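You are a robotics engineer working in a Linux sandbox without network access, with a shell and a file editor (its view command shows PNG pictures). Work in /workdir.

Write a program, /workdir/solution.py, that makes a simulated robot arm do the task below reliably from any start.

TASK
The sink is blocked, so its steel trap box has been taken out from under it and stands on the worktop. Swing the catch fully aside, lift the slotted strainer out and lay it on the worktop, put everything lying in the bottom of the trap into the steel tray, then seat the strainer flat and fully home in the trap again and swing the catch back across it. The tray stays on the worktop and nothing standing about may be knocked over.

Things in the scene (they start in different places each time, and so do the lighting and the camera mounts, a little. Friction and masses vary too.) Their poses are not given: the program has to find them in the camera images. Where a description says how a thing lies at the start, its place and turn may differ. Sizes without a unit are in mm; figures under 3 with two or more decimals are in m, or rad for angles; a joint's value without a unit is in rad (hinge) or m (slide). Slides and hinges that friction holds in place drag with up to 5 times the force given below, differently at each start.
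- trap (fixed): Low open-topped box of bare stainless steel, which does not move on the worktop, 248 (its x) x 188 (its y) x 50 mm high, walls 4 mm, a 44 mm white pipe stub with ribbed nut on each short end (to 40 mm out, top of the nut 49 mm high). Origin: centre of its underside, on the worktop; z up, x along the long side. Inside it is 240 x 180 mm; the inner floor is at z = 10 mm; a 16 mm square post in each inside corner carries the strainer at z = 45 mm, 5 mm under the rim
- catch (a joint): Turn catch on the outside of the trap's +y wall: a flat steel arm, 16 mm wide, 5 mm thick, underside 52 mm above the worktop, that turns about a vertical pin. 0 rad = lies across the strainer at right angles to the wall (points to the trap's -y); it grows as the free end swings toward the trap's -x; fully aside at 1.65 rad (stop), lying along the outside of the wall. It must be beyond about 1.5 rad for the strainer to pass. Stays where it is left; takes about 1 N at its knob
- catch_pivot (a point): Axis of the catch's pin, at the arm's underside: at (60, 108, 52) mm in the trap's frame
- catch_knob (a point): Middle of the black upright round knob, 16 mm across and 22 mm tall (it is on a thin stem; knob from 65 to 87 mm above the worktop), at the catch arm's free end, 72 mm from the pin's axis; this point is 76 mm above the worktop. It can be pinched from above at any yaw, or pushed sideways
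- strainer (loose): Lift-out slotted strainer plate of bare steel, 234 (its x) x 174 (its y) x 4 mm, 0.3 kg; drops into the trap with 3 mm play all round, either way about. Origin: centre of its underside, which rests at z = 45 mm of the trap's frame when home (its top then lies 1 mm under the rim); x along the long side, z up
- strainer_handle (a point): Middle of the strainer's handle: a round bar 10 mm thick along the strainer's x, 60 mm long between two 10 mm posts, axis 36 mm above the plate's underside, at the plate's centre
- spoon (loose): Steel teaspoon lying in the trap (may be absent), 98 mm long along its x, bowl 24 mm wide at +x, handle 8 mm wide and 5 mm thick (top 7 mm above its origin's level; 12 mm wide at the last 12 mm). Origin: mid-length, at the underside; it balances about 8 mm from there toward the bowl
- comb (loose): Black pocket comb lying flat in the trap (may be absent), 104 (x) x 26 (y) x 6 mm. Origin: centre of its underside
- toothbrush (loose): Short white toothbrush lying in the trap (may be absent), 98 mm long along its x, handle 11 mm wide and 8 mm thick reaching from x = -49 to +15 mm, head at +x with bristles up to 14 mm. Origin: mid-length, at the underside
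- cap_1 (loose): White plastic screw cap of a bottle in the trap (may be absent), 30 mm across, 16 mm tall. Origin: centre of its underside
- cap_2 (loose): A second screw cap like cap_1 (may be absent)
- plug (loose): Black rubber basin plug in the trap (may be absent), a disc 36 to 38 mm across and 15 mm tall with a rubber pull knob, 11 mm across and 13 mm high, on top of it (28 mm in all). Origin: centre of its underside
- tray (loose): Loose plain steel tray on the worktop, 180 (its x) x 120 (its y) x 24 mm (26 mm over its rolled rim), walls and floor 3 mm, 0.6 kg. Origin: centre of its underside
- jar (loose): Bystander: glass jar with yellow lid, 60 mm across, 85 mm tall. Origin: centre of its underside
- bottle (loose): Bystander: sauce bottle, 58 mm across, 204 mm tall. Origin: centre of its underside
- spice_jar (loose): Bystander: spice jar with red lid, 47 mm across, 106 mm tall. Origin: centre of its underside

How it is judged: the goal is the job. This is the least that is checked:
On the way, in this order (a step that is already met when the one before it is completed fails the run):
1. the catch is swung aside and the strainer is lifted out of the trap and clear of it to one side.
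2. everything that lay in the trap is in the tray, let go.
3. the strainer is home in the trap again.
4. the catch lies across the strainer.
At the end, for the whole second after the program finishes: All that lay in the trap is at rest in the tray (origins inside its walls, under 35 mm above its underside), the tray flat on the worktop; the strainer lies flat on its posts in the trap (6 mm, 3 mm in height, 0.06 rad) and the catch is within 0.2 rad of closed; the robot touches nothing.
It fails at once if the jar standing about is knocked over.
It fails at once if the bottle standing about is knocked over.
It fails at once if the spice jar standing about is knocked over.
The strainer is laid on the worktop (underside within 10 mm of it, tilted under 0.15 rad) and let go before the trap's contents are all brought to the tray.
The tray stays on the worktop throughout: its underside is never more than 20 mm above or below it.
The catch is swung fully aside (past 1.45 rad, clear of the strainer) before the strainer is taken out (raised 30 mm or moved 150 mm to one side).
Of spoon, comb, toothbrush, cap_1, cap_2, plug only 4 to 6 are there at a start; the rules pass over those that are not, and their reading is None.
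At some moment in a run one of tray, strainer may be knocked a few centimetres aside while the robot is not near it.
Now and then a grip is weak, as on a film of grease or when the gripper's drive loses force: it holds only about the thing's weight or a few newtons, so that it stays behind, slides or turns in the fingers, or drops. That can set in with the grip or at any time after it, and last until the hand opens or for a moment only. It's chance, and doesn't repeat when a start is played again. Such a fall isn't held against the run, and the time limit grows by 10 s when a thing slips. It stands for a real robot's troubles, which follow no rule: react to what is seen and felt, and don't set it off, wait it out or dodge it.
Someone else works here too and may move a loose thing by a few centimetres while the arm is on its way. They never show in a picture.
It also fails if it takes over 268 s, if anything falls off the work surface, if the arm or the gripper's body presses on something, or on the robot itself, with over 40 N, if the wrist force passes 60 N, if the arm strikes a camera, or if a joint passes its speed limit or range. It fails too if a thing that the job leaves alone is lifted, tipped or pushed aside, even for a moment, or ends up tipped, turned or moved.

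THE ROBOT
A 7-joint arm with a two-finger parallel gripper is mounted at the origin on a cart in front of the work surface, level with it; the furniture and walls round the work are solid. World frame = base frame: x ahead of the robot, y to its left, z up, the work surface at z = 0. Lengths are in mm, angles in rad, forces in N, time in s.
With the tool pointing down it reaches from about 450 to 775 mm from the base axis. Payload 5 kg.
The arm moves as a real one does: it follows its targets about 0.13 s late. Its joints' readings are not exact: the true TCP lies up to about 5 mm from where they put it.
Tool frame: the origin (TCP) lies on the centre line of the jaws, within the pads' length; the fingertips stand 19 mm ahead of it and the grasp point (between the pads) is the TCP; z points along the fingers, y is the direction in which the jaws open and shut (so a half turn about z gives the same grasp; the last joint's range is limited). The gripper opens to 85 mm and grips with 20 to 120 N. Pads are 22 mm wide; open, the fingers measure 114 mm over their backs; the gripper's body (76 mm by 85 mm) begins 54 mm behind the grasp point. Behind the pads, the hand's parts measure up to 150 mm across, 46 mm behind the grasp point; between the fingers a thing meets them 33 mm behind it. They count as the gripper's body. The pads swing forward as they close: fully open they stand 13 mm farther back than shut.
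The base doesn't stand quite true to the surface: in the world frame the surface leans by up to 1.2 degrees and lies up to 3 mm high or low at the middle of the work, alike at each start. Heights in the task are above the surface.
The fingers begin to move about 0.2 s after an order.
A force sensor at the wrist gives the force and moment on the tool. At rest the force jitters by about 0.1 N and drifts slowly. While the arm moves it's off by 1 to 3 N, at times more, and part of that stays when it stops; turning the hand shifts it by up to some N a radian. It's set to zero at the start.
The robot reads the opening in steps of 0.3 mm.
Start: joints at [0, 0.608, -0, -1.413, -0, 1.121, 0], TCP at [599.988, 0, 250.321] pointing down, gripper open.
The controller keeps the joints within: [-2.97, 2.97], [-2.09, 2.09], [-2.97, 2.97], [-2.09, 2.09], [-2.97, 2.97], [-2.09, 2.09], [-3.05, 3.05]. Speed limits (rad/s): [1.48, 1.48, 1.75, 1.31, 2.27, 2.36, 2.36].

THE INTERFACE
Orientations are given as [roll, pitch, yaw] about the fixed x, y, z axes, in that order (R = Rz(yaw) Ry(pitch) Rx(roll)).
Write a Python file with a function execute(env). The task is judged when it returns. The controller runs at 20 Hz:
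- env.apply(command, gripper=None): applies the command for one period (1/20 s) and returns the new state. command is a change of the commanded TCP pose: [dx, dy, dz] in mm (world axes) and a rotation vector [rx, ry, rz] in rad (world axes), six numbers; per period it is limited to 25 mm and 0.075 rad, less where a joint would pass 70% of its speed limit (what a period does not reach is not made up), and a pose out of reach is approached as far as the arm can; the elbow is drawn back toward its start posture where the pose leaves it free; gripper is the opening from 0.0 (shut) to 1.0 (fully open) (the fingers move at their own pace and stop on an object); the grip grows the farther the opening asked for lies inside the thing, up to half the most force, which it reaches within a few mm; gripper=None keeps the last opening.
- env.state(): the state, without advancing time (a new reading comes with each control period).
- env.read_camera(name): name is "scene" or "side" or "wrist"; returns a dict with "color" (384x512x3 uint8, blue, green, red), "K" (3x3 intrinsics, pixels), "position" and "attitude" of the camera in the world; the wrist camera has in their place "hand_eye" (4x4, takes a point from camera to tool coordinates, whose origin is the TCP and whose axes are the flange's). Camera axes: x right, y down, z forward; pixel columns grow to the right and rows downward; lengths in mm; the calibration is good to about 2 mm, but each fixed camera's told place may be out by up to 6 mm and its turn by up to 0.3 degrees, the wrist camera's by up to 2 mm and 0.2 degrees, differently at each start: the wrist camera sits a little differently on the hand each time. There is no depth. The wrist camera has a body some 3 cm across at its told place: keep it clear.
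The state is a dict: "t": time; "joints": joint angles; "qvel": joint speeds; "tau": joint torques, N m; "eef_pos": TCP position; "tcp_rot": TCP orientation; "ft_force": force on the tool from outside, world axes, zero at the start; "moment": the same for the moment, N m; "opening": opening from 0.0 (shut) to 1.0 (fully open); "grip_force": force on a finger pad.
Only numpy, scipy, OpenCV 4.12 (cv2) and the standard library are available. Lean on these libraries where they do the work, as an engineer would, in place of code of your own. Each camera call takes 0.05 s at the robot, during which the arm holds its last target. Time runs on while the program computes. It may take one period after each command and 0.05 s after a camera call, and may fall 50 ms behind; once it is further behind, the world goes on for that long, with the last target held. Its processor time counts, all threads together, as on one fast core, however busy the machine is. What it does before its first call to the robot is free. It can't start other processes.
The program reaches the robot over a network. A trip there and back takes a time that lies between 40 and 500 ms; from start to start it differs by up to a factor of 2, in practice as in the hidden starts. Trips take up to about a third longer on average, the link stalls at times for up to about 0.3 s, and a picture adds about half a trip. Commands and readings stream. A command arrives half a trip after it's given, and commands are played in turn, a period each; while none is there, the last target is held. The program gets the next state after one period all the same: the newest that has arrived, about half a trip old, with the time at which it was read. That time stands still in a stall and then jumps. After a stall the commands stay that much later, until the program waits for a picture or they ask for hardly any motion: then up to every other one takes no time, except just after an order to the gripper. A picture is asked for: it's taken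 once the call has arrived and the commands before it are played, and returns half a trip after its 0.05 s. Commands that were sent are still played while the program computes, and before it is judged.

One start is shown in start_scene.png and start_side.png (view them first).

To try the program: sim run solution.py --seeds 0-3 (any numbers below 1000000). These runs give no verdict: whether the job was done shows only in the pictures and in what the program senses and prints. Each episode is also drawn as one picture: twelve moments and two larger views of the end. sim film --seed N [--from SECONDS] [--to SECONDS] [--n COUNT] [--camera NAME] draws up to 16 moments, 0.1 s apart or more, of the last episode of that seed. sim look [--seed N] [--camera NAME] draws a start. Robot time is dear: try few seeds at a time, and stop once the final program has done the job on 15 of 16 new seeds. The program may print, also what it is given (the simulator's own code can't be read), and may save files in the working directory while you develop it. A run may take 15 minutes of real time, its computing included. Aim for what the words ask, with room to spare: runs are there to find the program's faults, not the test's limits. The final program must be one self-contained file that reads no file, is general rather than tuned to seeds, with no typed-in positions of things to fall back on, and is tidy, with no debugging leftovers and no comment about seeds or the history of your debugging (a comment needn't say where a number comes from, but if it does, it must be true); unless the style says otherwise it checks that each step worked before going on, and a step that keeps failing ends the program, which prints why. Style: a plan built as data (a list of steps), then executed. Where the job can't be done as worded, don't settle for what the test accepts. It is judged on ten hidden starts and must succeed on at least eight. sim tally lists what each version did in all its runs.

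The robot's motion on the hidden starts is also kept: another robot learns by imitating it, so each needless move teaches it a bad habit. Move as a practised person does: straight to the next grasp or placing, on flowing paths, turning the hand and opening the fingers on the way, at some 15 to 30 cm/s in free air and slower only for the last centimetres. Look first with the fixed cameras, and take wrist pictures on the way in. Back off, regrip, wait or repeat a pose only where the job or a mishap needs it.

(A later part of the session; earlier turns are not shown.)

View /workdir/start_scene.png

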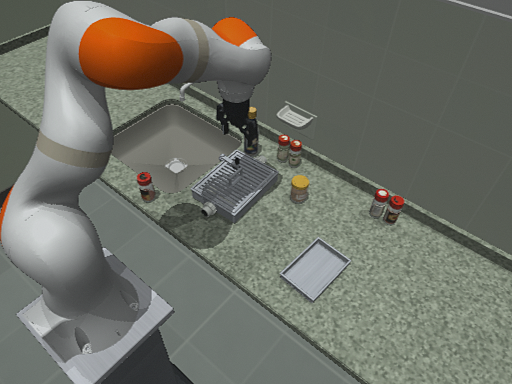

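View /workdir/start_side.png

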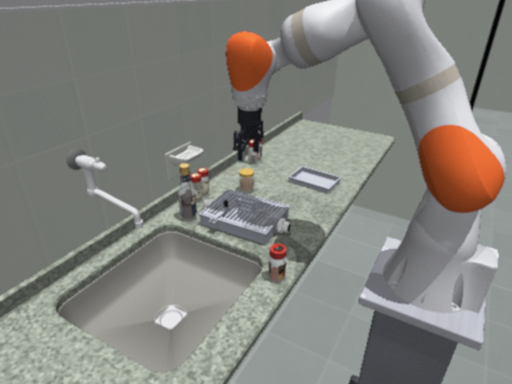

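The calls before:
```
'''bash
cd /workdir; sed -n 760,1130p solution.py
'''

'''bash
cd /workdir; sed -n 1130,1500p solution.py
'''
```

```text
    score, pose = match_look(picture, basin, look, others, near, (leeway, 0.42))
    return Thing(name, pose, *look.size, score - look.score) if score > look.score - ease else None


def surest(matches):
    return max(filter(None, matches), key=lambda match: match.certainty, default=None)


def find_stray(picture, name):
    """The largest small patch that is not worktop, in a picture from which all known things have been hidden."""
    corner, shape = (FRONT_EDGE + 8, -760, 6, 0), (440, int(SINK_EDGE) + 750)
    black = np.isnan(picture.chroma) & ~np.isnan(picture.grey)
    lack = np.where(black, 0.08, np.nan_to_num(picture.levels[1] - picture.chroma)).astype(np.float32)
    lack = cv2.GaussianBlur(np.nan_to_num(picture.plan_view(lack, corner, shape)), (0, 0), 1.5)
    mask = cv2.morphologyEx(np.uint8(lack > 0.034), cv2.MORPH_OPEN, np.ones((4, 4)))
    mask = cv2.morphologyEx(mask, cv2.MORPH_CLOSE, np.ones((5, 5)))
    length, width, height = LOOKS[name].size
    patches = cv2.findContours(mask, cv2.RETR_EXTERNAL, cv2.CHAIN_APPROX_SIMPLE)[0]
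    for patch in sorted(patches, key=cv2.contourArea, reverse=True):
        (x, y), sides, angle = cv2.minAreaRect(np.ascontiguousarray(patch[..., ::-1]))
        if cv2.contourArea(patch) > 150 and 15 < max(sides) < length + 30 and min(sides) < 52:
            yaw = np.radians(angle) + (sides[1] > sides[0]) * np.pi / 2
            pose = np.array([corner[0] + x, corner[1] + y, 0, yaw])
            return Thing(name, pose, max(sides), min(sides) if length < 50 else width, height)
    return None


# ---------------------------------------------------------------- room to move
# An obstacle is a set of upright posts, one per row: x, y, radius, height of the top.


def posts_at(pose, posts):
    posts = np.array(posts, float)
    posts[:, [0, 1, 3]] = world(pose, posts[:, [0, 1, 3]])
    return posts


def fence(pose, length, width, radius, top):
    ends = corners(length, width, top)
    line = np.concatenate([np.linspace(a, b, int(np.linalg.norm(b - a) / 7), endpoint=False)
                           for a, b in zip(ends, np.roll(ends, -1, 0))])
    return posts_at(pose, np.insert(line, 2, radius, axis=1))


def thing_posts(thing):
    end = (thing.length - thing.width) / 2
    posts = [[x, 0, thing.width / 2, thing.height] for x in np.linspace(-end, end, int(end / 3) + 1 + (end > 0))]
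    if thing.name == "spoon":
        posts += [[x, 0, 12, thing.height] for x in (-37, 37)]
    return posts_at(thing.pose, posts)


def posts_of(things):
    return np.concatenate([np.empty((0, 4))] + [thing_posts(thing) for thing in things])


def offsets_from(poses, posts):
    """Each post's x, y and top in the frame of each pose."""
    poses = np.atleast_2d(poses)
    dx, dy = posts[:, 0] - poses[:, :1], posts[:, 1] - poses[:, 1:2]
    cos, sin = np.cos(poses[:, 3:4]), np.sin(poses[:, 3:4])
    return dx * cos + dy * sin, dy * cos - dx * sin, posts[:, 3] - poses[:, 2:3]


def gap_to(sideways, rise):
    """Distance to a post that is so far off sideways and whose top is so far above a part's underside."""
    return np.where(rise < 0, np.hypot(np.maximum(sideways, 0), rise), sideways)


def hand_clearance(poses, opening, posts):
    x, y, rise = offsets_from(poses, posts)
    tip, gap = tip_reach(opening), opening / 2
    tiers = [(0, 11, gap + 8), (12, 11, gap + 14.5), (38, 12, gap + 19), (44, 19, gap + 33),
             (60, 20, max(gap + 33, 55)), (72, 39, max(gap + 33, 68))]
    gaps = [gap_to(box_distance(x, y, half_x, half_y) - posts[:, 2], rise + tip - height)
            for height, half_x, half_y in tiers]
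    camera_and_wrist = [(77, 24, 22, 102), (45, 14, 25, 110), (0, 0, 55, 140), (0, 0, 90, 200)]
    gaps += [gap_to(np.hypot(x - cx, y - cy) - radius - posts[:, 2], rise - height)
             for cx, cy, radius, height in camera_and_wrist]
    return np.min(gaps, axis=(0, 2))


def box_clearance(poses, size, posts):
    x, y, rise = offsets_from(poses, posts)
    return gap_to(box_distance(x, y, size[0] / 2, size[1] / 2) - posts[:, 2], rise).min(1)


def is_round(thing):
    return thing.length < thing.width + 7


def plan_grasp(thing, posts, yaws):
    """A hand pose and opening with room for the fingers and little turning from and to the given yaws."""
    best = (np.inf, None, None, None)
    grasps = np.concatenate([turns_of(place(thing.pose, shift, 0, 0), np.pi / 12 if is_round(thing) else np.pi)
                             for shift in ((0, -12, 12, -24, 24, -36, 36) if thing.length > 60 else (0,))])
    effort = (np.abs(grasps[:, 3] - yaws[0]) + np.abs(wrap(grasps[:, 3] - yaws[1], np.pi))
              + np.linalg.norm(grasps[:, :2] - thing.pose[:2], axis=1) / 6)
    posts = posts[np.hypot(*(posts[:, :2] - thing.pose[:2]).T) < np.where(posts[:, 3] > 100, 200, 110)]
    posts = np.r_[posts, [[0, 0, 1, 0]]]
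    for play, penalty in ((16, 0), (11, 2), (7, 5)):
        opening = thing.width + play
        grasps[:, 2] = thing.pose[2] + tip_reach(thing.width) + (1.5 if thing.height < 15 else 7.0)
        room = hand_clearance(grasps, opening, posts)
        cost = effort + penalty + 0.3 * np.maximum(9 - room, 0) + 2 * np.maximum(4 - room, 0) + 99 * (room < 0.5)
        if cost.min() < best[0]:
            best = (cost.min(), grasps[cost.argmin()].copy(), opening, room[cost.argmin()])
    return best[1:]


# ---------------------------------------------------------------- the job


class Job:
    """What the robot knows about the scene, and the actions and checks that the plan is made of."""

    def __init__(self, env):
        self.arm = Arm(env)
        self.levels, self.scene_error = {}, np.zeros(2)
        self.trap = self.tray = self.bystanders = self.catch = None
        self.strainer, self.strainer_sure = None, True
        self.bar_in_hand = np.r_[-BAR_GRIP, 0, 0, 0]
        self.handle_missed = False  # whether the last grip failed to get round the handle
        self.loose = []  # things still to be put in the tray
        self.stowed = []  # things in the tray, with poses in the tray's frame
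        self.jumbled = []  # things in the tray that may lie anywhere in it
        self.held = None  # pose in the hand's frame of the loose thing that is being carried
        self.lost_at = None  # where the hand was when it missed or lost that thing
        self.felt = False  # whether that thing has been between the fingers, and so surely exists
        self.illusions = []  # matches that turned out to be nothing
        self.tray_missed = False  # whether the last close look failed to show the tray
        self.surveys = 0  # how often the whole open trap has been looked over

    # ---- what is where

    def look(self, name="wrist"):
        picture = self.arm.picture(name)
        picture.levels = self.levels.get(name)
        if name == "scene":
            picture.pose[:2, 3] -= self.scene_error
        return picture

    def survey(self):
        scene, side, wrist = self.look("scene"), self.look("side"), self.look()
        scene.measure_levels()
        rough = search_box(scene, TRAP_SIZE, (420, 760, -350, SINK_EDGE), np.arange(-0.64, 0.65, 0.08))
        self.levels = {"scene": scene.measure_levels(rough), "wrist": wrist.measure_levels(rough)}
        from_afar, _ = fit_outline(scene, rough, TRAP_HULL)
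        self.trap, support = fit_outline(wrist, from_afar, TRAP_HULL, reaches=(14, 5, 3))
        if support < 15:
            raise StepFailed("the trap is not to be seen")
        error = from_afar[:2] - self.trap[:2]
        scene.pose[:2, 3] -= error
        self.scene_error += error
        rough = search_box(scene, TRAY_SIZE, (400, 760, -650, 100), np.arange(0, np.pi, 0.12), [(self.trap, 330, 220)])
        self.tray, support = fit_outline(scene, rough, TRAY_HULL)
        if support < 8:
            raise StepFailed("the tray is not to be seen")
        self.bystanders = find_bystanders(scene, side)
        self.catch = catch_angle(wrist, self.trap)
        self.strainer = np.r_[above(self.trap, SEAT), 0, 0]

    def trap_basin(self):
        return Basin(self.trap, 120, 90, 10, 52, 16)

    def tray_basin(self):
        return Basin(self.tray, 87, 57, 3, 26)

    def tray_contents(self):
        return [thing._replace(pose=place(self.tray, *thing.pose)) for thing in self.stowed]

    def trap_posts(self):
        parts = [[a * 112, b * 82, 11.5, SEAT] for a in (-1, 1) for b in (-1, 1)]
        parts += [[-148, 0, 24, 49], [148, 0, 24, 49], [60, 108, 14, 62]]
        knob = [[*knob_place(self.trap, self.catch)[:2], 8, 87]]
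        return np.r_[fence(self.trap, 244, 184, 3.5, 52), posts_at(self.trap, parts), knob]

    def tray_posts(self):
        return fence(self.tray, 177, 117, 3, 26)

    def obstacles(self):
        handle = posts_at(self.strainer, [[x, 0, 6, BAR + 5] for x in range(-35, 36, 10)])
        plate = fence(self.strainer, 226, 166, 4, 4)[::2]
        return np.r_[self.trap_posts(), self.tray_posts(), handle, plate, self.bystanders + [0, 0, 7, 3]]

    def hide_known(self, picture, strainer=True):
        """Leaves only what should be bare worktop in the picture."""
        bodies = [world(self.trap, corners(256, 196, 0, 53)), world(self.trap, corners(336, 58, 0, 52)),
                  world(self.trap, corners(106, 40, 30, 64, 0) + [27, 110, 0]),
                  knob_place(self.trap, self.catch) + corners(22, 22, 55, 89),
                  world(self.tray, corners(190, 130, 0, 28))]
        bodies += [corners(2 * radius + 12, 2 * radius + 12, 0, top + 4) + [x, y, 0]
                   for x, y, radius, top in self.bystanders]
        bodies += [world(self.strainer, corners(242, 182, 0, 6))] if strainer else []
        top = [[x, y, 0] for x in (FRONT_EDGE + 5, BACK_EDGE) for y in (-1000, SINK_EDGE - 5)]
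        return picture.without(picture.cover(bodies) | ~picture.cover([top]))

    def find_on_worktop(self, picture, name):
        """A thing that shows against the worktop. Part of it may be hidden, or lean on a rim."""
        stray, look = find_stray(self.hide_known(picture), name), LOOKS[name]
        if stray is None:
            return None
        spare = max(look.size[0] - stray.length, 0) / 2
        ground = Basin(place(stray.pose, 0, 0, 0, np.pi / 2), 70, 120, 0, 0)
        matches = [find_thing(picture, ground, name, near=stray.pose + [0, 0, 0, turn], ease=0.08,
                              leeway=np.array([6, 8 + int(spare)]) if look.turns else 16)
                   for turn in np.arange(0, look.turns or 1, np.pi)]
        return surest(matches) or (stray if spare < 12 else None)

    def floor_under(self, pose):
        floors = [(10, self.trap, 240, 180), (3, self.tray, 180, 120), (4, self.strainer, 260, 200)]
        return max(height * lies_over(pose, *box) for height, *box in floors)

    def find_tray(self, picture=None, hidden=()):
        """Updates the tray's pose from a wrist picture, or else from the scene camera if it has clearly moved."""
        from_afar, skip = picture is None, [(self.trap, 256, 196), (self.strainer, 234, 174)]
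        picture = picture or self.look("scene")
        pose = find_box(picture.without(picture.cover(hidden)), self.tray, TRAY_SIZE, TRAY_HULL, skip, from_afar)
        if pose is None:
            return False
        pushed = np.linalg.norm((pose - self.tray) * [1, 1, 1, 90]) > (12 if from_afar else 8)
        if pushed:
            self.stowed, self.jumbled = [], self.jumbled + self.stowed
            jar = find_jar(picture) if from_afar else None
            if jar is not None and 8 < np.hypot(*(jar - self.bystanders[0, :2])) < 120:
                self.bystanders = np.r_[self.bystanders, [[*jar, 31, 85]]]  # the tray has shoved it
        if pushed or not from_afar:
            self.tray = pose
        return True

    def find_strainer(self, picture=None):
        """Updates the pose of the strainer lying flat, from a wrist picture or else from the scene camera."""
        from_afar, skip = picture is None, [(self.trap, 256, 196), (self.tray, 184, 124)]
        pose = find_box(picture or self.look("scene"), self.strainer[:4], STRAINER_SIZE, STRAINER_HULL, skip, from_afar)
        if pose is not None:
            self.strainer = np.r_[pose, 0, 0]
        return pose is not None

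    # ---- getting about

    def travel(self, goal, opening=None, then=(), stop=None):
        """Up, across and down in one motion, as low as the things in between allow."""
        arm, posts, goal = self.arm, self.obstacles(), within_reach(goal, LEAN_REACH)
        if np.abs((goal - arm.pose) * [1, 1, 1, 100]).max() < 1 and not then:
            return True
        widest, margin = max(arm.opening, opening or 0), 24 if arm.holding() else 16
        for height in np.arange(max(min(arm.pose[2], goal[2]), 60), 270, 8):
            up, over = (within_reach(above(pose, max(height, pose[2])), LEAN_REACH) for pose in (arm.pose, goal))
            tall = posts[posts[:, 3] > height - 60]
            if not len(tall) or hand_clearance(along(up, over), widest, tall).min() > margin:
                break
        legs = [Leg(up, 220, 30)] if up[2] > arm.pose[2] + 1 else []
        legs += [Leg(over, blend=30, opening=opening)]
        legs += [Leg(goal, 220, 20)] if over[2] > goal[2] + 1 else []
        return arm.move(*legs, *then, stop=stop)

    def look_down(self, pose, z, back=0.0, opening=None):
        """A wrist picture from over a pose and somewhat short of it, higher if the hand needs the room."""
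        view = within_reach(above(place(pose, -back, 0, 0), z))
        while view[2] < 260 and hand_clearance(view, opening or self.arm.opening, self.bystanders)[0] < 14:
            view[2] += 10
        self.travel(view, opening)
        return self.look()

    # ---- the catch

    def swing_catch(self, end):
        arm = self.arm

        def arc(hold):
            angles = np.linspace(self.catch, end + np.sign(end - self.catch) * hold.overshoot, 20)
            yaws = self.trap[3] + np.interp(angles, (CATCH_SHUT, CATCH_ASIDE), hold[:2])
            return np.c_[knob_place(self.trap, angles, 92), yaws]

        hold = max(KNOB_HOLDS, key=lambda hold: min(hand_clearance(arc(hold), 28, self.bystanders).min(), 12))
        poses = arc(hold)
        self.travel(above(poses[0], 128), 28, then=[Leg(above(poses[0], 108), 160), Leg(poses[0], 80)])
        arm.grip(hold.opening)
        arm.move(*[Leg(pose, 145, 5) for pose in poses[1:]], stop=lambda: np.linalg.norm(arm.force) > 25)
        arm.grip(27)
        self.catch = end

    def look_at_lid(self, opening):
        """From over the strainer's handle, where the catch and three sides of the trap are in view."""
        picture = self.look_down(self.trap, 145, opening=opening)
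        self.catch = catch_angle(picture, self.trap)
        return picture

    def catch_is_aside(self):
        pose, support = fit_outline(self.look_at_lid(32), self.trap, TRAP_HULL, reaches=(5, 3))
        if support > 25:
            self.trap += 0.6 * (pose - self.trap)
        return self.catch > 1.55

    def catch_is_across(self):
        self.look_at_lid(27)
        return abs(self.catch) < 0.14

    # ---- the strainer

    def strainer_is_flat(self):
        return self.strainer[2] < 3 and np.abs(self.strainer[4:]).max() < 0.04

    def shows_strainer_home(self, picture, tolerance):
        """The plate's edges must show within the walls, with the dark gap round them."""
        score, pose = match_look(picture, Basin(self.trap, 135, 105, SEAT, 0), PLATE, near=self.trap, leeway=(7, 0.05))
        overlap = (np.abs(local(self.trap, world(pose, STRAINER_HULL))[:, :2]) - [120, 90]).max()
        return score > PLATE.score and overlap < tolerance

    def locate_strainer(self):
        """Looks for the strainer from high up after it has slipped or was not where it had been left."""
        picture = self.look_down(nearest_turn(self.strainer[:4], self.trap[3]), 235, 35, 60)
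        self.find_tray(picture)
        gain = plate_pixels(self.hide_known(picture, strainer=False))
        if np.sum(gain > 0) < 4000 and not self.handle_missed and self.shows_strainer_home(picture, 4.5):
            self.strainer, self.strainer_sure = np.r_[above(self.trap, SEAT), 0, 0], True
            return
        posts = np.r_[self.trap_posts()[:-1], self.tray_posts(), fence(self.trap, 228, 168, 1, 10)[::6]]
        pose, pixels = find_fallen_strainer(picture, gain, self.strainer, posts)
        if lies_over(pose, self.trap, 70, 70):
            # Steel on steel leaves its height unclear, and a first grip too high is harmless.
            self.strainer = pose if self.handle_missed else np.r_[above(pose, max(pose[2], SEAT + 3)), pose[4:]]
        elif pixels > 3000:
            flat, support = fit_outline(picture, above(pose, 0), STRAINER_HULL)
            self.strainer = np.r_[flat, 0, 0] if pose[2] < 8 and support > 25 else pose
        elif not self.find_strainer():
            raise StepFailed("the strainer is not to be seen")
        self.strainer_sure = True

    def grasp_strainer(self):
        """Starts closing the fingers on the handle of the strainer, wherever it lies."""
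        arm = self.arm
        if self.strainer_sure and self.strainer_is_flat():
            view = nearest_turn(self.strainer[:4], self.trap[3])
            if not self.find_strainer(self.look_down(view, 130, -8, 32)):
                if self.find_strainer() and np.hypot(*(self.strainer[:2] - view[:2])) > 20:
                    raise StepFailed("the strainer has been pushed away")
                self.strainer_sure = False
        if not self.strainer_sure:
            self.locate_strainer()
        bar = nearest_turn(place(self.strainer, 0, 0, BAR), self.trap[3])
        hand = within_reach(place(bar, *BAR_GRIP))
        askew = np.abs(self.strainer[4:]).max() > 0.01 or self.strainer[2] > SEAT + 1
        beyond_reach = abs(relative(hand, bar)[1])
        opening = min((44 if askew else 32) + 2 * beyond_reach, FULL_OPENING)
        if np.hypot(*(hand - arm.pose)[:2]) > 60 or abs(hand[3] - arm.pose[3]) > 0.6 or arm.pose[2] > 200:
            self.travel(above(hand, hand[2] + 50), opening)
        if not arm.lower(hand, 20 if askew or beyond_reach > 5 else 70, opening):
            self.strainer_sure = False
            raise StepFailed("the fingers met something over the strainer's handle")
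        tilt = self.strainer[4:] * np.cos(bar[3] - self.strainer[3])
        self.bar_in_hand[[0, 2, 4, 5]] = *relative(hand, bar)[[0, 2]], *tilt
        arm.ordered = 0
        arm.send(arm.pose)

    def plate_in_hand(self):
        """Pose of the held plate's middle in the hand's frame."""
        return np.r_[world(self.bar_in_hand, [0, 0, -BAR]), self.bar_in_hand[3:]]

    def plate_route(self, goal):
        """Hand poses that take the plate to the goal: straight, round the things standing about, or over them."""
        hang = -world(self.plate_in_hand(), STRAINER_HULL)[:, 2].min()

        def room(*route):
            plates = along(*route) - [0, 0, hang + 15, 0]
            return box_clearance(plates, np.add(STRAINER_SIZE, [10, 0, 0]), self.bystanders).min()

        for underside, margin in ((76, 22), (76, 14), (122, 14)):
            up, over = (within_reach(above(pose, max(underside + hang, pose[2]))) for pose in (self.arm.pose, goal))
            vias = [up + share * (over - up) - [back, 0, 0, 0]
                    for back in range(20, 181, 20) for share in (0.5, 0.3, 0.7, 0.15, 0.85, 0.03, 0.97)]
```

```text
                    for back in range(20, 181, 20) for share in (0.5, 0.3, 0.7, 0.15, 0.85, 0.03, 0.97)]
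            routes = [[up, over]] + [[up, via, over] for via in vias if np.hypot(*via[:2]) > 445]
            routes.sort(key=lambda route: np.linalg.norm(np.diff(route, axis=0)[:, :2], axis=1).sum())
            wanted = min(margin, room(up, up) - 2, room(over, over) - 2)
            for route in routes:
                if room(*route) > wanted:
                    return route
        raise StepFailed("there is no free way for the strainer")

    def carry_strainer(self, goal):
        """Takes the strainer to a hand pose and sees there how it sits in the fingers; False if that is unclear."""
        arm, route = self.arm, self.plate_route(goal)
        arm.grip(0)
        self.handle_missed = not 6.5 < arm.opening < 11
        legs = [Leg(route[0])]
        if route[0][2] > arm.pose[2] + 14:
            legs = [Leg(above(arm.pose, arm.pose[2] + 12), 70), Leg(route[0], 200, 16)]
        legs += [Leg(pose, 250, 35) for pose in route[1:]] + [Leg(goal, 200)] * int(route[-1][2] > goal[2] + 1)
        rest = arm.force
        carried = not self.handle_missed and arm.move(
            *legs, stop=lambda: arm.empty() or np.linalg.norm(arm.force - rest) > 25)
        picture = self.look() if carried else None
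        if not carried or arm.empty():
            self.let_go_of_strainer(sure=False)
            raise StepFailed("the strainer did not come along in the fingers")
        picture.pose = np.linalg.inv(frame(*arm.pose)) @ picture.pose
        pose, support = fit_outline(picture, self.bar_in_hand, STRAINER_HULL - [0, 0, BAR],
                                    slack=(8, 2, 8, 0.01, 0.1, 0.1), reaches=(14, 6, 3))
        seen = support > 1  # the two long edges are enough
        if seen:
            pose[2] = min(pose[2], self.bar_in_hand[2])  # it can only have slid down
            self.bar_in_hand = pose
        return seen

    def let_go_of_strainer(self, sure):
        plate = self.plate_in_hand()
        self.strainer = np.r_[place((*self.arm.measured()[:3, 3], self.arm.pose[3]), *plate[:4]), 0, 0]
        self.strainer_sure = sure and self.arm.holding()
        self.strainer[2] = SEAT * lies_over(self.strainer, self.trap, 248, 188)
        self.arm.grip(26)

    def hand_for_plate(self, pose):
        """The hand pose that brings the held strainer to a level pose."""
        yaw = pose[3] - self.bar_in_hand[3]
        return place((pose[0], pose[1], pose[2] + BAR, yaw), *-self.bar_in_hand[:3])

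    def choose_site(self):
        """The nearest free piece of worktop with room to spare, if it can be off the way from trap to tray."""
        sites = np.stack(np.meshgrid(np.arange(400, 680, 8), np.arange(-700, 0, 8), 0,
                                     self.trap[3] + np.arange(-1.4, 1.41, 0.2)), -1).reshape(-1, 4)
        cos, sin = np.abs(np.cos(sites[:, 3])), np.abs(np.sin(sites[:, 3]))
        reach, edge = np.hypot(sites[:, 0], sites[:, 1]), sites[:, 0] - 117 * cos - 87 * sin - FRONT_EDGE
        from_trap, from_tray = (np.hypot(*(sites[:, :2] - pose[:2]).T) for pose in (self.trap, self.tray))
        keep = (reach > 470) & (reach < 790) & (edge > -35) & (from_trap > 190) & (from_tray > 155)
        sites, reach, edge, from_trap = sites[keep], reach[keep], edge[keep], from_trap[keep]
        gaps = np.array([box_clearance(sites, STRAINER_SIZE, posts)
                         for posts in (self.tray_posts()[::2], self.bystanders, self.trap_posts()[::2])])
        lane = np.c_[along(self.trap, self.tray)[:, :2], np.full((14, 2), 20)]
        cost = (from_trap + 80 * np.abs(sites[:, 3] - self.trap[3])
                + 250 * (box_clearance(sites, STRAINER_SIZE, lane) < 0)
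                + 12 * np.maximum([[45], [50], [25]] - gaps, 0).sum(0) + 30 * np.maximum(24 - gaps, 0).sum(0)
                + 4 * np.maximum(15 - edge, 0) + 4 * np.maximum(FRONT_EDGE + 105 - sites[:, 0], 0)
                + 4 * np.maximum(reach - 735, 0) + 8 * np.maximum(reach - 765, 0))
        cost[gaps.min(0) < 8] = np.inf
        if not np.isfinite(cost).any():
            raise StepFailed("there is no free place for the strainer")
        return sites[cost.argmin()]

    def lay_strainer(self):
        arm = self.arm
        if arm.empty():
            self.grasp_strainer()
        self.find_tray()
        site = self.choose_site()
        hang = -world(self.plate_in_hand(), STRAINER_HULL)[:, 2].min()
        seen = self.carry_strainer(above(self.hand_for_plate(site), hang + 48))
        self.find_tray(hidden=[world(arm.pose, world(self.plate_in_hand(), STRAINER_HULL))])
        if box_clearance(site, STRAINER_SIZE, self.tray_posts())[0] < 6:
            raise StepFailed("the tray has been pushed under the strainer")
        level = seen and np.abs(self.bar_in_hand[4:]).max() < 0.03
        goal = above(arm.pose, self.hand_for_plate(above(site, 1.0))[2])
        down = arm.lower(goal, 50 if level else 25, LIGHT_GRIP)
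        if not down and arm.holding() and arm.pose[2] > goal[2] + 22:
            self.carry_strainer(above(self.hand_for_plate(self.trap), 150))  # clears the scene camera's view
            raise StepFailed("something is in the way under the strainer")
        self.let_go_of_strainer(sure=down and level)

    def strainer_is_laid(self):
        if not self.strainer_sure:
            self.locate_strainer()
        return self.strainer_is_flat()

    def seat_strainer(self):
        arm = self.arm
        if arm.empty():
            self.grasp_strainer()
        hover = above(self.hand_for_plate(self.trap), 150)
        if (np.abs(self.bar_in_hand[4:]).max() > 0.08 or not self.carry_strainer(hover)
                or np.abs(self.bar_in_hand[4:]).max() > 0.08):
            self.lay_strainer()
            raise StepFailed("the strainer sat crooked in the fingers and was laid down for a new grip")
        goal = self.hand_for_plate(above(self.trap, SEAT + 1.0))
        if not arm.lower(goal, 35, LIGHT_GRIP) and arm.holding():
            raise StepFailed("the strainer caught on the trap's rim")
        self.let_go_of_strainer(sure=True)

    def strainer_is_home(self):
        self.strainer_sure = self.shows_strainer_home(self.look_at_lid(28), 1.2)
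        return self.strainer_sure

    # ---- the small things

    def list_contents(self):
        """Looks into the open trap; from the other side, and less strictly, if it has looked before."""
        side = (-1) ** self.surveys
        picture = self.look_down(place(self.trap, -10 * side, 0, 0, side * np.pi / 2), 165, 35, 46)
        for names in (("comb", "plug", "cap"), ("cap", "toothbrush", "spoon")):
            self.note_newcomers(picture, names, 0.05 * self.surveys)
        self.surveys += 1

    def note_newcomers(self, picture, names, ease):
        """Adds things of these names that are not known yet; of two that claim one place the surer goes first."""
        basin, known = self.trap_basin(), self.loose + self.stowed + self.jumbled
        wanted = [name for name in names if sum(t.name == name for t in known) < len(SLOTS[name])]
        best = [find_thing(picture, basin, name, self.loose + self.illusions, ease=1) for name in wanted]
        count = len(self.loose)
        for thing in sorted(best, key=lambda thing: -thing.certainty):
            new = posts_of(self.loose[count:])
            if len(new) and box_clearance(thing.pose, (thing.length - 10, 1), new)[0] < 0:
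                thing = find_thing(picture, basin, thing.name, self.loose + self.illusions, ease=1)
            self.loose += [thing] if thing.certainty > -ease else []

    def contents_are_listed(self):
        return len(self.loose + self.stowed + self.jumbled) >= FEWEST_THINGS

    def see_again(self, picture, thing):
        """The thing as it lies in a new picture, or None."""
        if thing.pose[2] < 3.5:
            return self.find_on_worktop(picture, thing.name)
        basin = self.trap_basin() if thing.pose[2] > 7 else self.strainer_basin()
        return find_thing(picture, basin, thing.name, self.others(thing), thing.pose, ease=0.05)

    def others(self, thing):
        return [other for other in self.loose if other is not thing]

    def strainer_basin(self):
        return Basin(place(self.strainer, 0, 0, 0, np.pi / 2), 87, 117, 4, 0)

    def search(self, thing):
        """Finds a thing that was missed or has dropped. Returns it, or None if it lies in the tray or never was."""
        hand, name, others = self.lost_at, thing.name, self.others(thing) + self.illusions
        if not self.felt:
            picture = self.look_down(np.r_[self.trap[:3], self.arm.pose[3]], 165, 35, 46)
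            return find_thing(picture, self.trap_basin(), name, others)
        self.find_tray()
        self.find_strainer()
        scene = self.look("scene")
        stray = find_stray(self.hide_known(scene.without(scene.cover(arm_pieces(self.arm.pose)))), name)
        spots = [hand, self.trap, self.tray] + ([stray.pose] if stray else [])
        for turn in (0, np.pi / 2):
            while spots:
                spots.sort(key=lambda spot: np.hypot(*(spot - self.arm.pose)[:2]))
                picture = self.look_down(np.r_[spots[0][:3], hand[3] - turn * np.sign(hand[3])], 180, 25, 46)
                spots = [spot for spot in spots[1:] if np.hypot(*(spot - spots[0])[:2]) > 30]
                if self.find_tray(picture):
                    self.check_tray_contents(picture)
                in_tray = find_thing(picture, self.tray_basin(), name, self.tray_contents())
                found = surest([find_thing(picture, self.trap_basin(), name, others),
                                self.find_on_worktop(picture, name),
                                lies_over(hand, self.strainer, 330, 270)
                                and find_thing(picture, self.strainer_basin(), name, ease=-0.1)])
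                if found and not (in_tray and in_tray.certainty > found.certainty + 0.15):
                    return found
                if in_tray:
                    self.stowed.append(in_tray._replace(pose=relative(self.tray, in_tray.pose)))
                    return None
            spots = [hand, self.tray]
        if not lies_over(hand, self.tray, 160, 100):
            raise StepFailed(f"the {name} is nowhere to be seen")
        self.jumbled.append(thing)
        return None

    def replace(self, old, new):
        self.loose = ([new] if new else []) + self.others(old)
        return new

    def lose(self, reason):
        self.held, self.lost_at = None, np.r_[self.arm.measured()[:3, 3], self.arm.pose[3]]
        raise StepFailed(reason)

    def pick(self, thing, searched):
        """Grasps a thing, looking out for things missed so far and for the tray while the fingers close."""
        arm = self.arm

        def plan():
            others = posts_of(self.others(thing) + self.tray_contents())
            release_yaw = self.tray[3] + (thing.name == "cap") * np.pi / 2 if is_round(thing) else arm.pose[3]
            return plan_grasp(thing, np.r_[self.obstacles(), others], (arm.pose[3], release_yaw))

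        def look_round():
            self.find_tray()
            self.note_newcomers(picture, SLOTS if thing.pose[2] > 7 else (), -0.05)

        hand, opening, _ = plan()
        picture = self.look_down(hand, 88, 26 if thing.length > 60 else 12, opening)
        seen = self.see_again(picture, thing)
        if seen is None and not searched:
            self.lose(f"the {thing.name} is not where it was seen")
        thing = self.replace(thing, seen or thing)
        hand, opening, room = plan()
        if room < 0.5:
            raise StepFailed(f"the fingers have no room beside the {thing.name}")
        thing.pose[2], hand[2] = self.floor_under(hand), hand[2] + self.floor_under(hand) - thing.pose[2]
        if abs(hand[3] - arm.pose[3]) > 0.5 or np.hypot(*(hand - arm.pose)[:2]) > 40:
            self.travel(above(hand, 88), opening)
        if not arm.lower(hand, 60 if room > 3 else 20, opening=opening):
            self.lose(f"the fingers met something beside the {thing.name}")
        arm.grip(0, look_round)
        if arm.empty():
            arm.grip(opening)
            if searched and not self.felt:
                self.illusions.append(thing)
                self.replace(thing, None)
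                raise StepFailed(f"what looked like the {thing.name} is only a mark on the floor")
            self.lose(f"the fingers closed on nothing instead of the {thing.name}")
        self.felt = True
        held = relative(hand, thing.pose)
        self.held = np.array([held[0], 0, held[2], 0 if is_round(thing) else held[3]])

    def tray_spots(self, thing):
        """Poses for a thing in the tray, best first: near its slot, easy to reach, and on as little as can be."""
        slots, contents = SLOTS[thing.name], posts_of(self.tray_contents())
        slot = slots[min(sum(other.name == thing.name for other in self.stowed + self.jumbled), len(slots) - 1)]
        width = thing.length if thing.length < 60 else max(thing.width, 24)
        half_x, half_y = 83 - thing.length / 2, 53 - width / 2 if thing.length < 60 else 36.5 - thing.width / 2
        spots = np.r_[[[*slot, 3]], grid(-half_x, half_x, -half_y, half_y, 3, 3).reshape(-1, 3)]
        cost = np.hypot(*(spots[:, :2] - slot).T)
        spots = np.c_[world(self.tray, spots), np.full(len(spots), self.tray[3])]
        out = np.hypot(spots[:, 0], spots[:, 1])
        cost += np.maximum(out - upright_reach(30), 0) + 1.5 * np.maximum(FRONT_EDGE - spots[:, 0], 0)
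        if len(contents):
            x, y, _ = offsets_from(spots, contents)
            gaps = box_distance(x, y, (thing.length - width) / 2, 0) - width / 2 - contents[:, 2]
            cost += (np.clip(5 - gaps, 0, 10) * (contents[:, 3] - 3)).max(1)
            spots[:, 2] = np.where(gaps < 3.5, contents[:, 3], 3).max(1)
        order = np.argsort(cost)
        return spots[order[(out[order] > 428) & (out[order] < upright_reach(30) + LEAN_REACH - 5)]]

    def plan_release(self, thing):
        """The hand pose for letting go of a thing in the tray, and the pose in which the thing will lie."""
        arm, posts = self.arm, np.r_[self.obstacles(), posts_of(self.tray_contents())]
        posts = posts[np.hypot(*(posts[:, :2] - self.tray[:2]).T) < 300]
        # A small drop is left, so that nothing is pressed on the floor if the thing has slid in the fingers or fallen.
        lowest = max([9.0 if thing.height < 15 else 11.5] + [other.height + 4 for other in self.jumbled])
        spots = self.tray_spots(thing)
        for rises, spot in itertools.product(((0, 3, 7), (13, 20)), np.r_[spots[:60:4], spots[60::25]]):
            turns = turns_of(spot, np.pi / 12 if is_round(thing) else np.pi)
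            hands = np.array([place(turn, *-self.held[:3]) for turn in turns])
            hands[:, 2] += max(2.5, lowest - spot[2]) + lean(*hands[0, :3]) * (15 + thing.length / 3)
            for rise in rises:
                room = hand_clearance(hands + [0, 0, rise, 0], arm.opening + 8, posts)
                if room.max() > 2:
                    best = np.argmin(np.abs(hands[:, 3] - arm.pose[3]) + 0.5 * np.maximum(6 - room, 0) + 9 * (room < 2))
                    return hands[best] + [0, 0, rise, 0], turns[best] + [0, 0, 0, self.held[3]]
        raise StepFailed("the hand cannot get at the tray where it now stands")

    def check_tray_contents(self, picture):
        """Notes where the things in the tray have come to lie, as far as the picture shows them."""
        basin, contents, jumbled = self.tray_basin(), self.tray_contents(), []
        for index, thing in enumerate(contents):
            others = contents[:index] + contents[index + 1:]
            found = find_thing(picture, basin, thing.name, others, thing.pose, leeway=20) or thing
            contents[index] = found._replace(pose=above(found.pose, thing.pose[2]))
        for thing in sorted(self.jumbled, key=lambda thing: list(LOOKS).index(thing.name)):
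            lenient = LOOKS[thing.name]._replace(unseen=LOOKS[thing.name].score - 0.2)
            found = find_thing(picture, basin, thing.name, contents, look=lenient, ease=0.05)
            (contents if found else jumbled).append(found or thing)
        self.stowed = [thing._replace(pose=relative(self.tray, thing.pose)) for thing in contents]
        self.jumbled = jumbled

    def stow(self, thing):
        """Carries the held thing to the tray, checks where the tray and its contents are, and lets go."""
        arm = self.arm
        hand, _ = self.plan_release(thing)
        ahead = 90 - local(self.tray, hand[:3])[0] * np.cos(hand[3] - self.tray[3])
        back = 184 - ahead if ahead > 146 else min(108 - ahead, 10)  # keeps an end of the tray in the picture
        view = above(place(hand, -back, 0, 0), 105)
        if self.jumbled or self.tray_missed:
            view = within_reach(place((*self.tray[:2], 175, hand[3]), -45, 0, 0))
        if not self.travel(view, stop=arm.empty):
            if np.hypot(*(arm.measured()[:2, 3] - thing.pose[:2])) < 25:
                self.held = None
                raise StepFailed(f"the {thing.name} stayed behind")
            self.lose(f"the {thing.name} slipped from the fingers")
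        picture = self.look()
        if not self.find_tray(picture):
            if not self.find_tray():
                self.travel(np.r_[self.trap[:2], 150, arm.pose[3]], stop=arm.empty)
                self.find_tray()
            if not self.stowed or not lies_over(arm.pose, self.tray, 220, 160):
                self.tray_missed = True
                raise StepFailed("the tray is not where it was")
        self.tray_missed = False
        load = world(place(arm.pose, *self.held), corners(thing.length, thing.width, 0, thing.height))
        self.check_tray_contents(picture.without(picture.cover([load])))
        hand, pose = self.plan_release(thing)
        if np.hypot(*(hand - arm.pose)[:2]) > 45 or abs(hand[3] - arm.pose[3]) > 0.5:
            self.travel(above(hand, 90), stop=arm.empty)
        down = arm.holding() and arm.lower(hand, 70)
        kept = arm.holding()
        arm.grip(arm.opening + 9, self.find_strainer)
        if not (down and kept):
            self.lose(f"the {thing.name} did not go down cleanly in the tray")
        self.stowed.append(thing._replace(pose=relative(self.tray, pose)))
        self.replace(thing, None)

    def put_away(self, name=None):
        """Brings every loose thing of this name, or of any name, to the tray; the one in hand comes first."""
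        while not self.is_put_away(name):
            thing = next(thing for thing in self.loose if name in (None, thing.name))
            searched = self.lost_at is not None
            if searched:
                thing = self.replace(thing, self.search(thing))
                self.lost_at = None
            if thing:
                if self.held is None:
                    self.pick(thing, searched)
                    thing = self.loose[0]
                self.stow(thing)
            self.held, self.felt = None, False

    def is_put_away(self, name=None):
        return not any(name in (None, thing.name) for thing in self.loose)

    def put_rest_away(self):
        if not self.contents_are_listed():
            self.list_contents()
        self.put_away()

    def trap_is_empty(self):
        return self.is_put_away() and self.contents_are_listed()


# ---------------------------------------------------------------- the plan

Step = namedtuple("Step", "title action check argument tries", defaults=(None, (), 5))

PLAN = [
    Step("find the trap, the tray and what stands about", Job.survey, tries=3),
    Step("swing the catch aside", lambda job: job.swing_catch(CATCH_ASIDE), Job.catch_is_aside),
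    Step("lay the strainer on the worktop", Job.lay_strainer, Job.strainer_is_laid),
    Step("see what lies in the trap", Job.list_contents, Job.contents_are_listed, tries=3),
    *[Step(f"put any {name} in the tray", Job.put_away, Job.is_put_away, (name,)) for name in SLOTS],
    Step("put whatever is left in the tray", Job.put_rest_away, Job.trap_is_empty),
    Step("seat the strainer in the trap", Job.seat_strainer, Job.strainer_is_home, tries=6),
    Step("swing the catch back across", lambda job: job.swing_catch(CATCH_SHUT), Job.catch_is_across),
]


def carry_out(step, job):
    """Tries a step until its check holds; returns None, or why the last try failed."""
    for _ in range(step.tries):
        try:
            step.action(job, *step.argument)
            if step.check is None or step.check(job, *step.argument):
                return None
            reason = "the check afterwards did not hold"
        except StepFailed as failure:
            reason = str(failure)
        print(f"{job.arm.state['t']:.1f} s, {step.title}: {reason}")
    return reason
```

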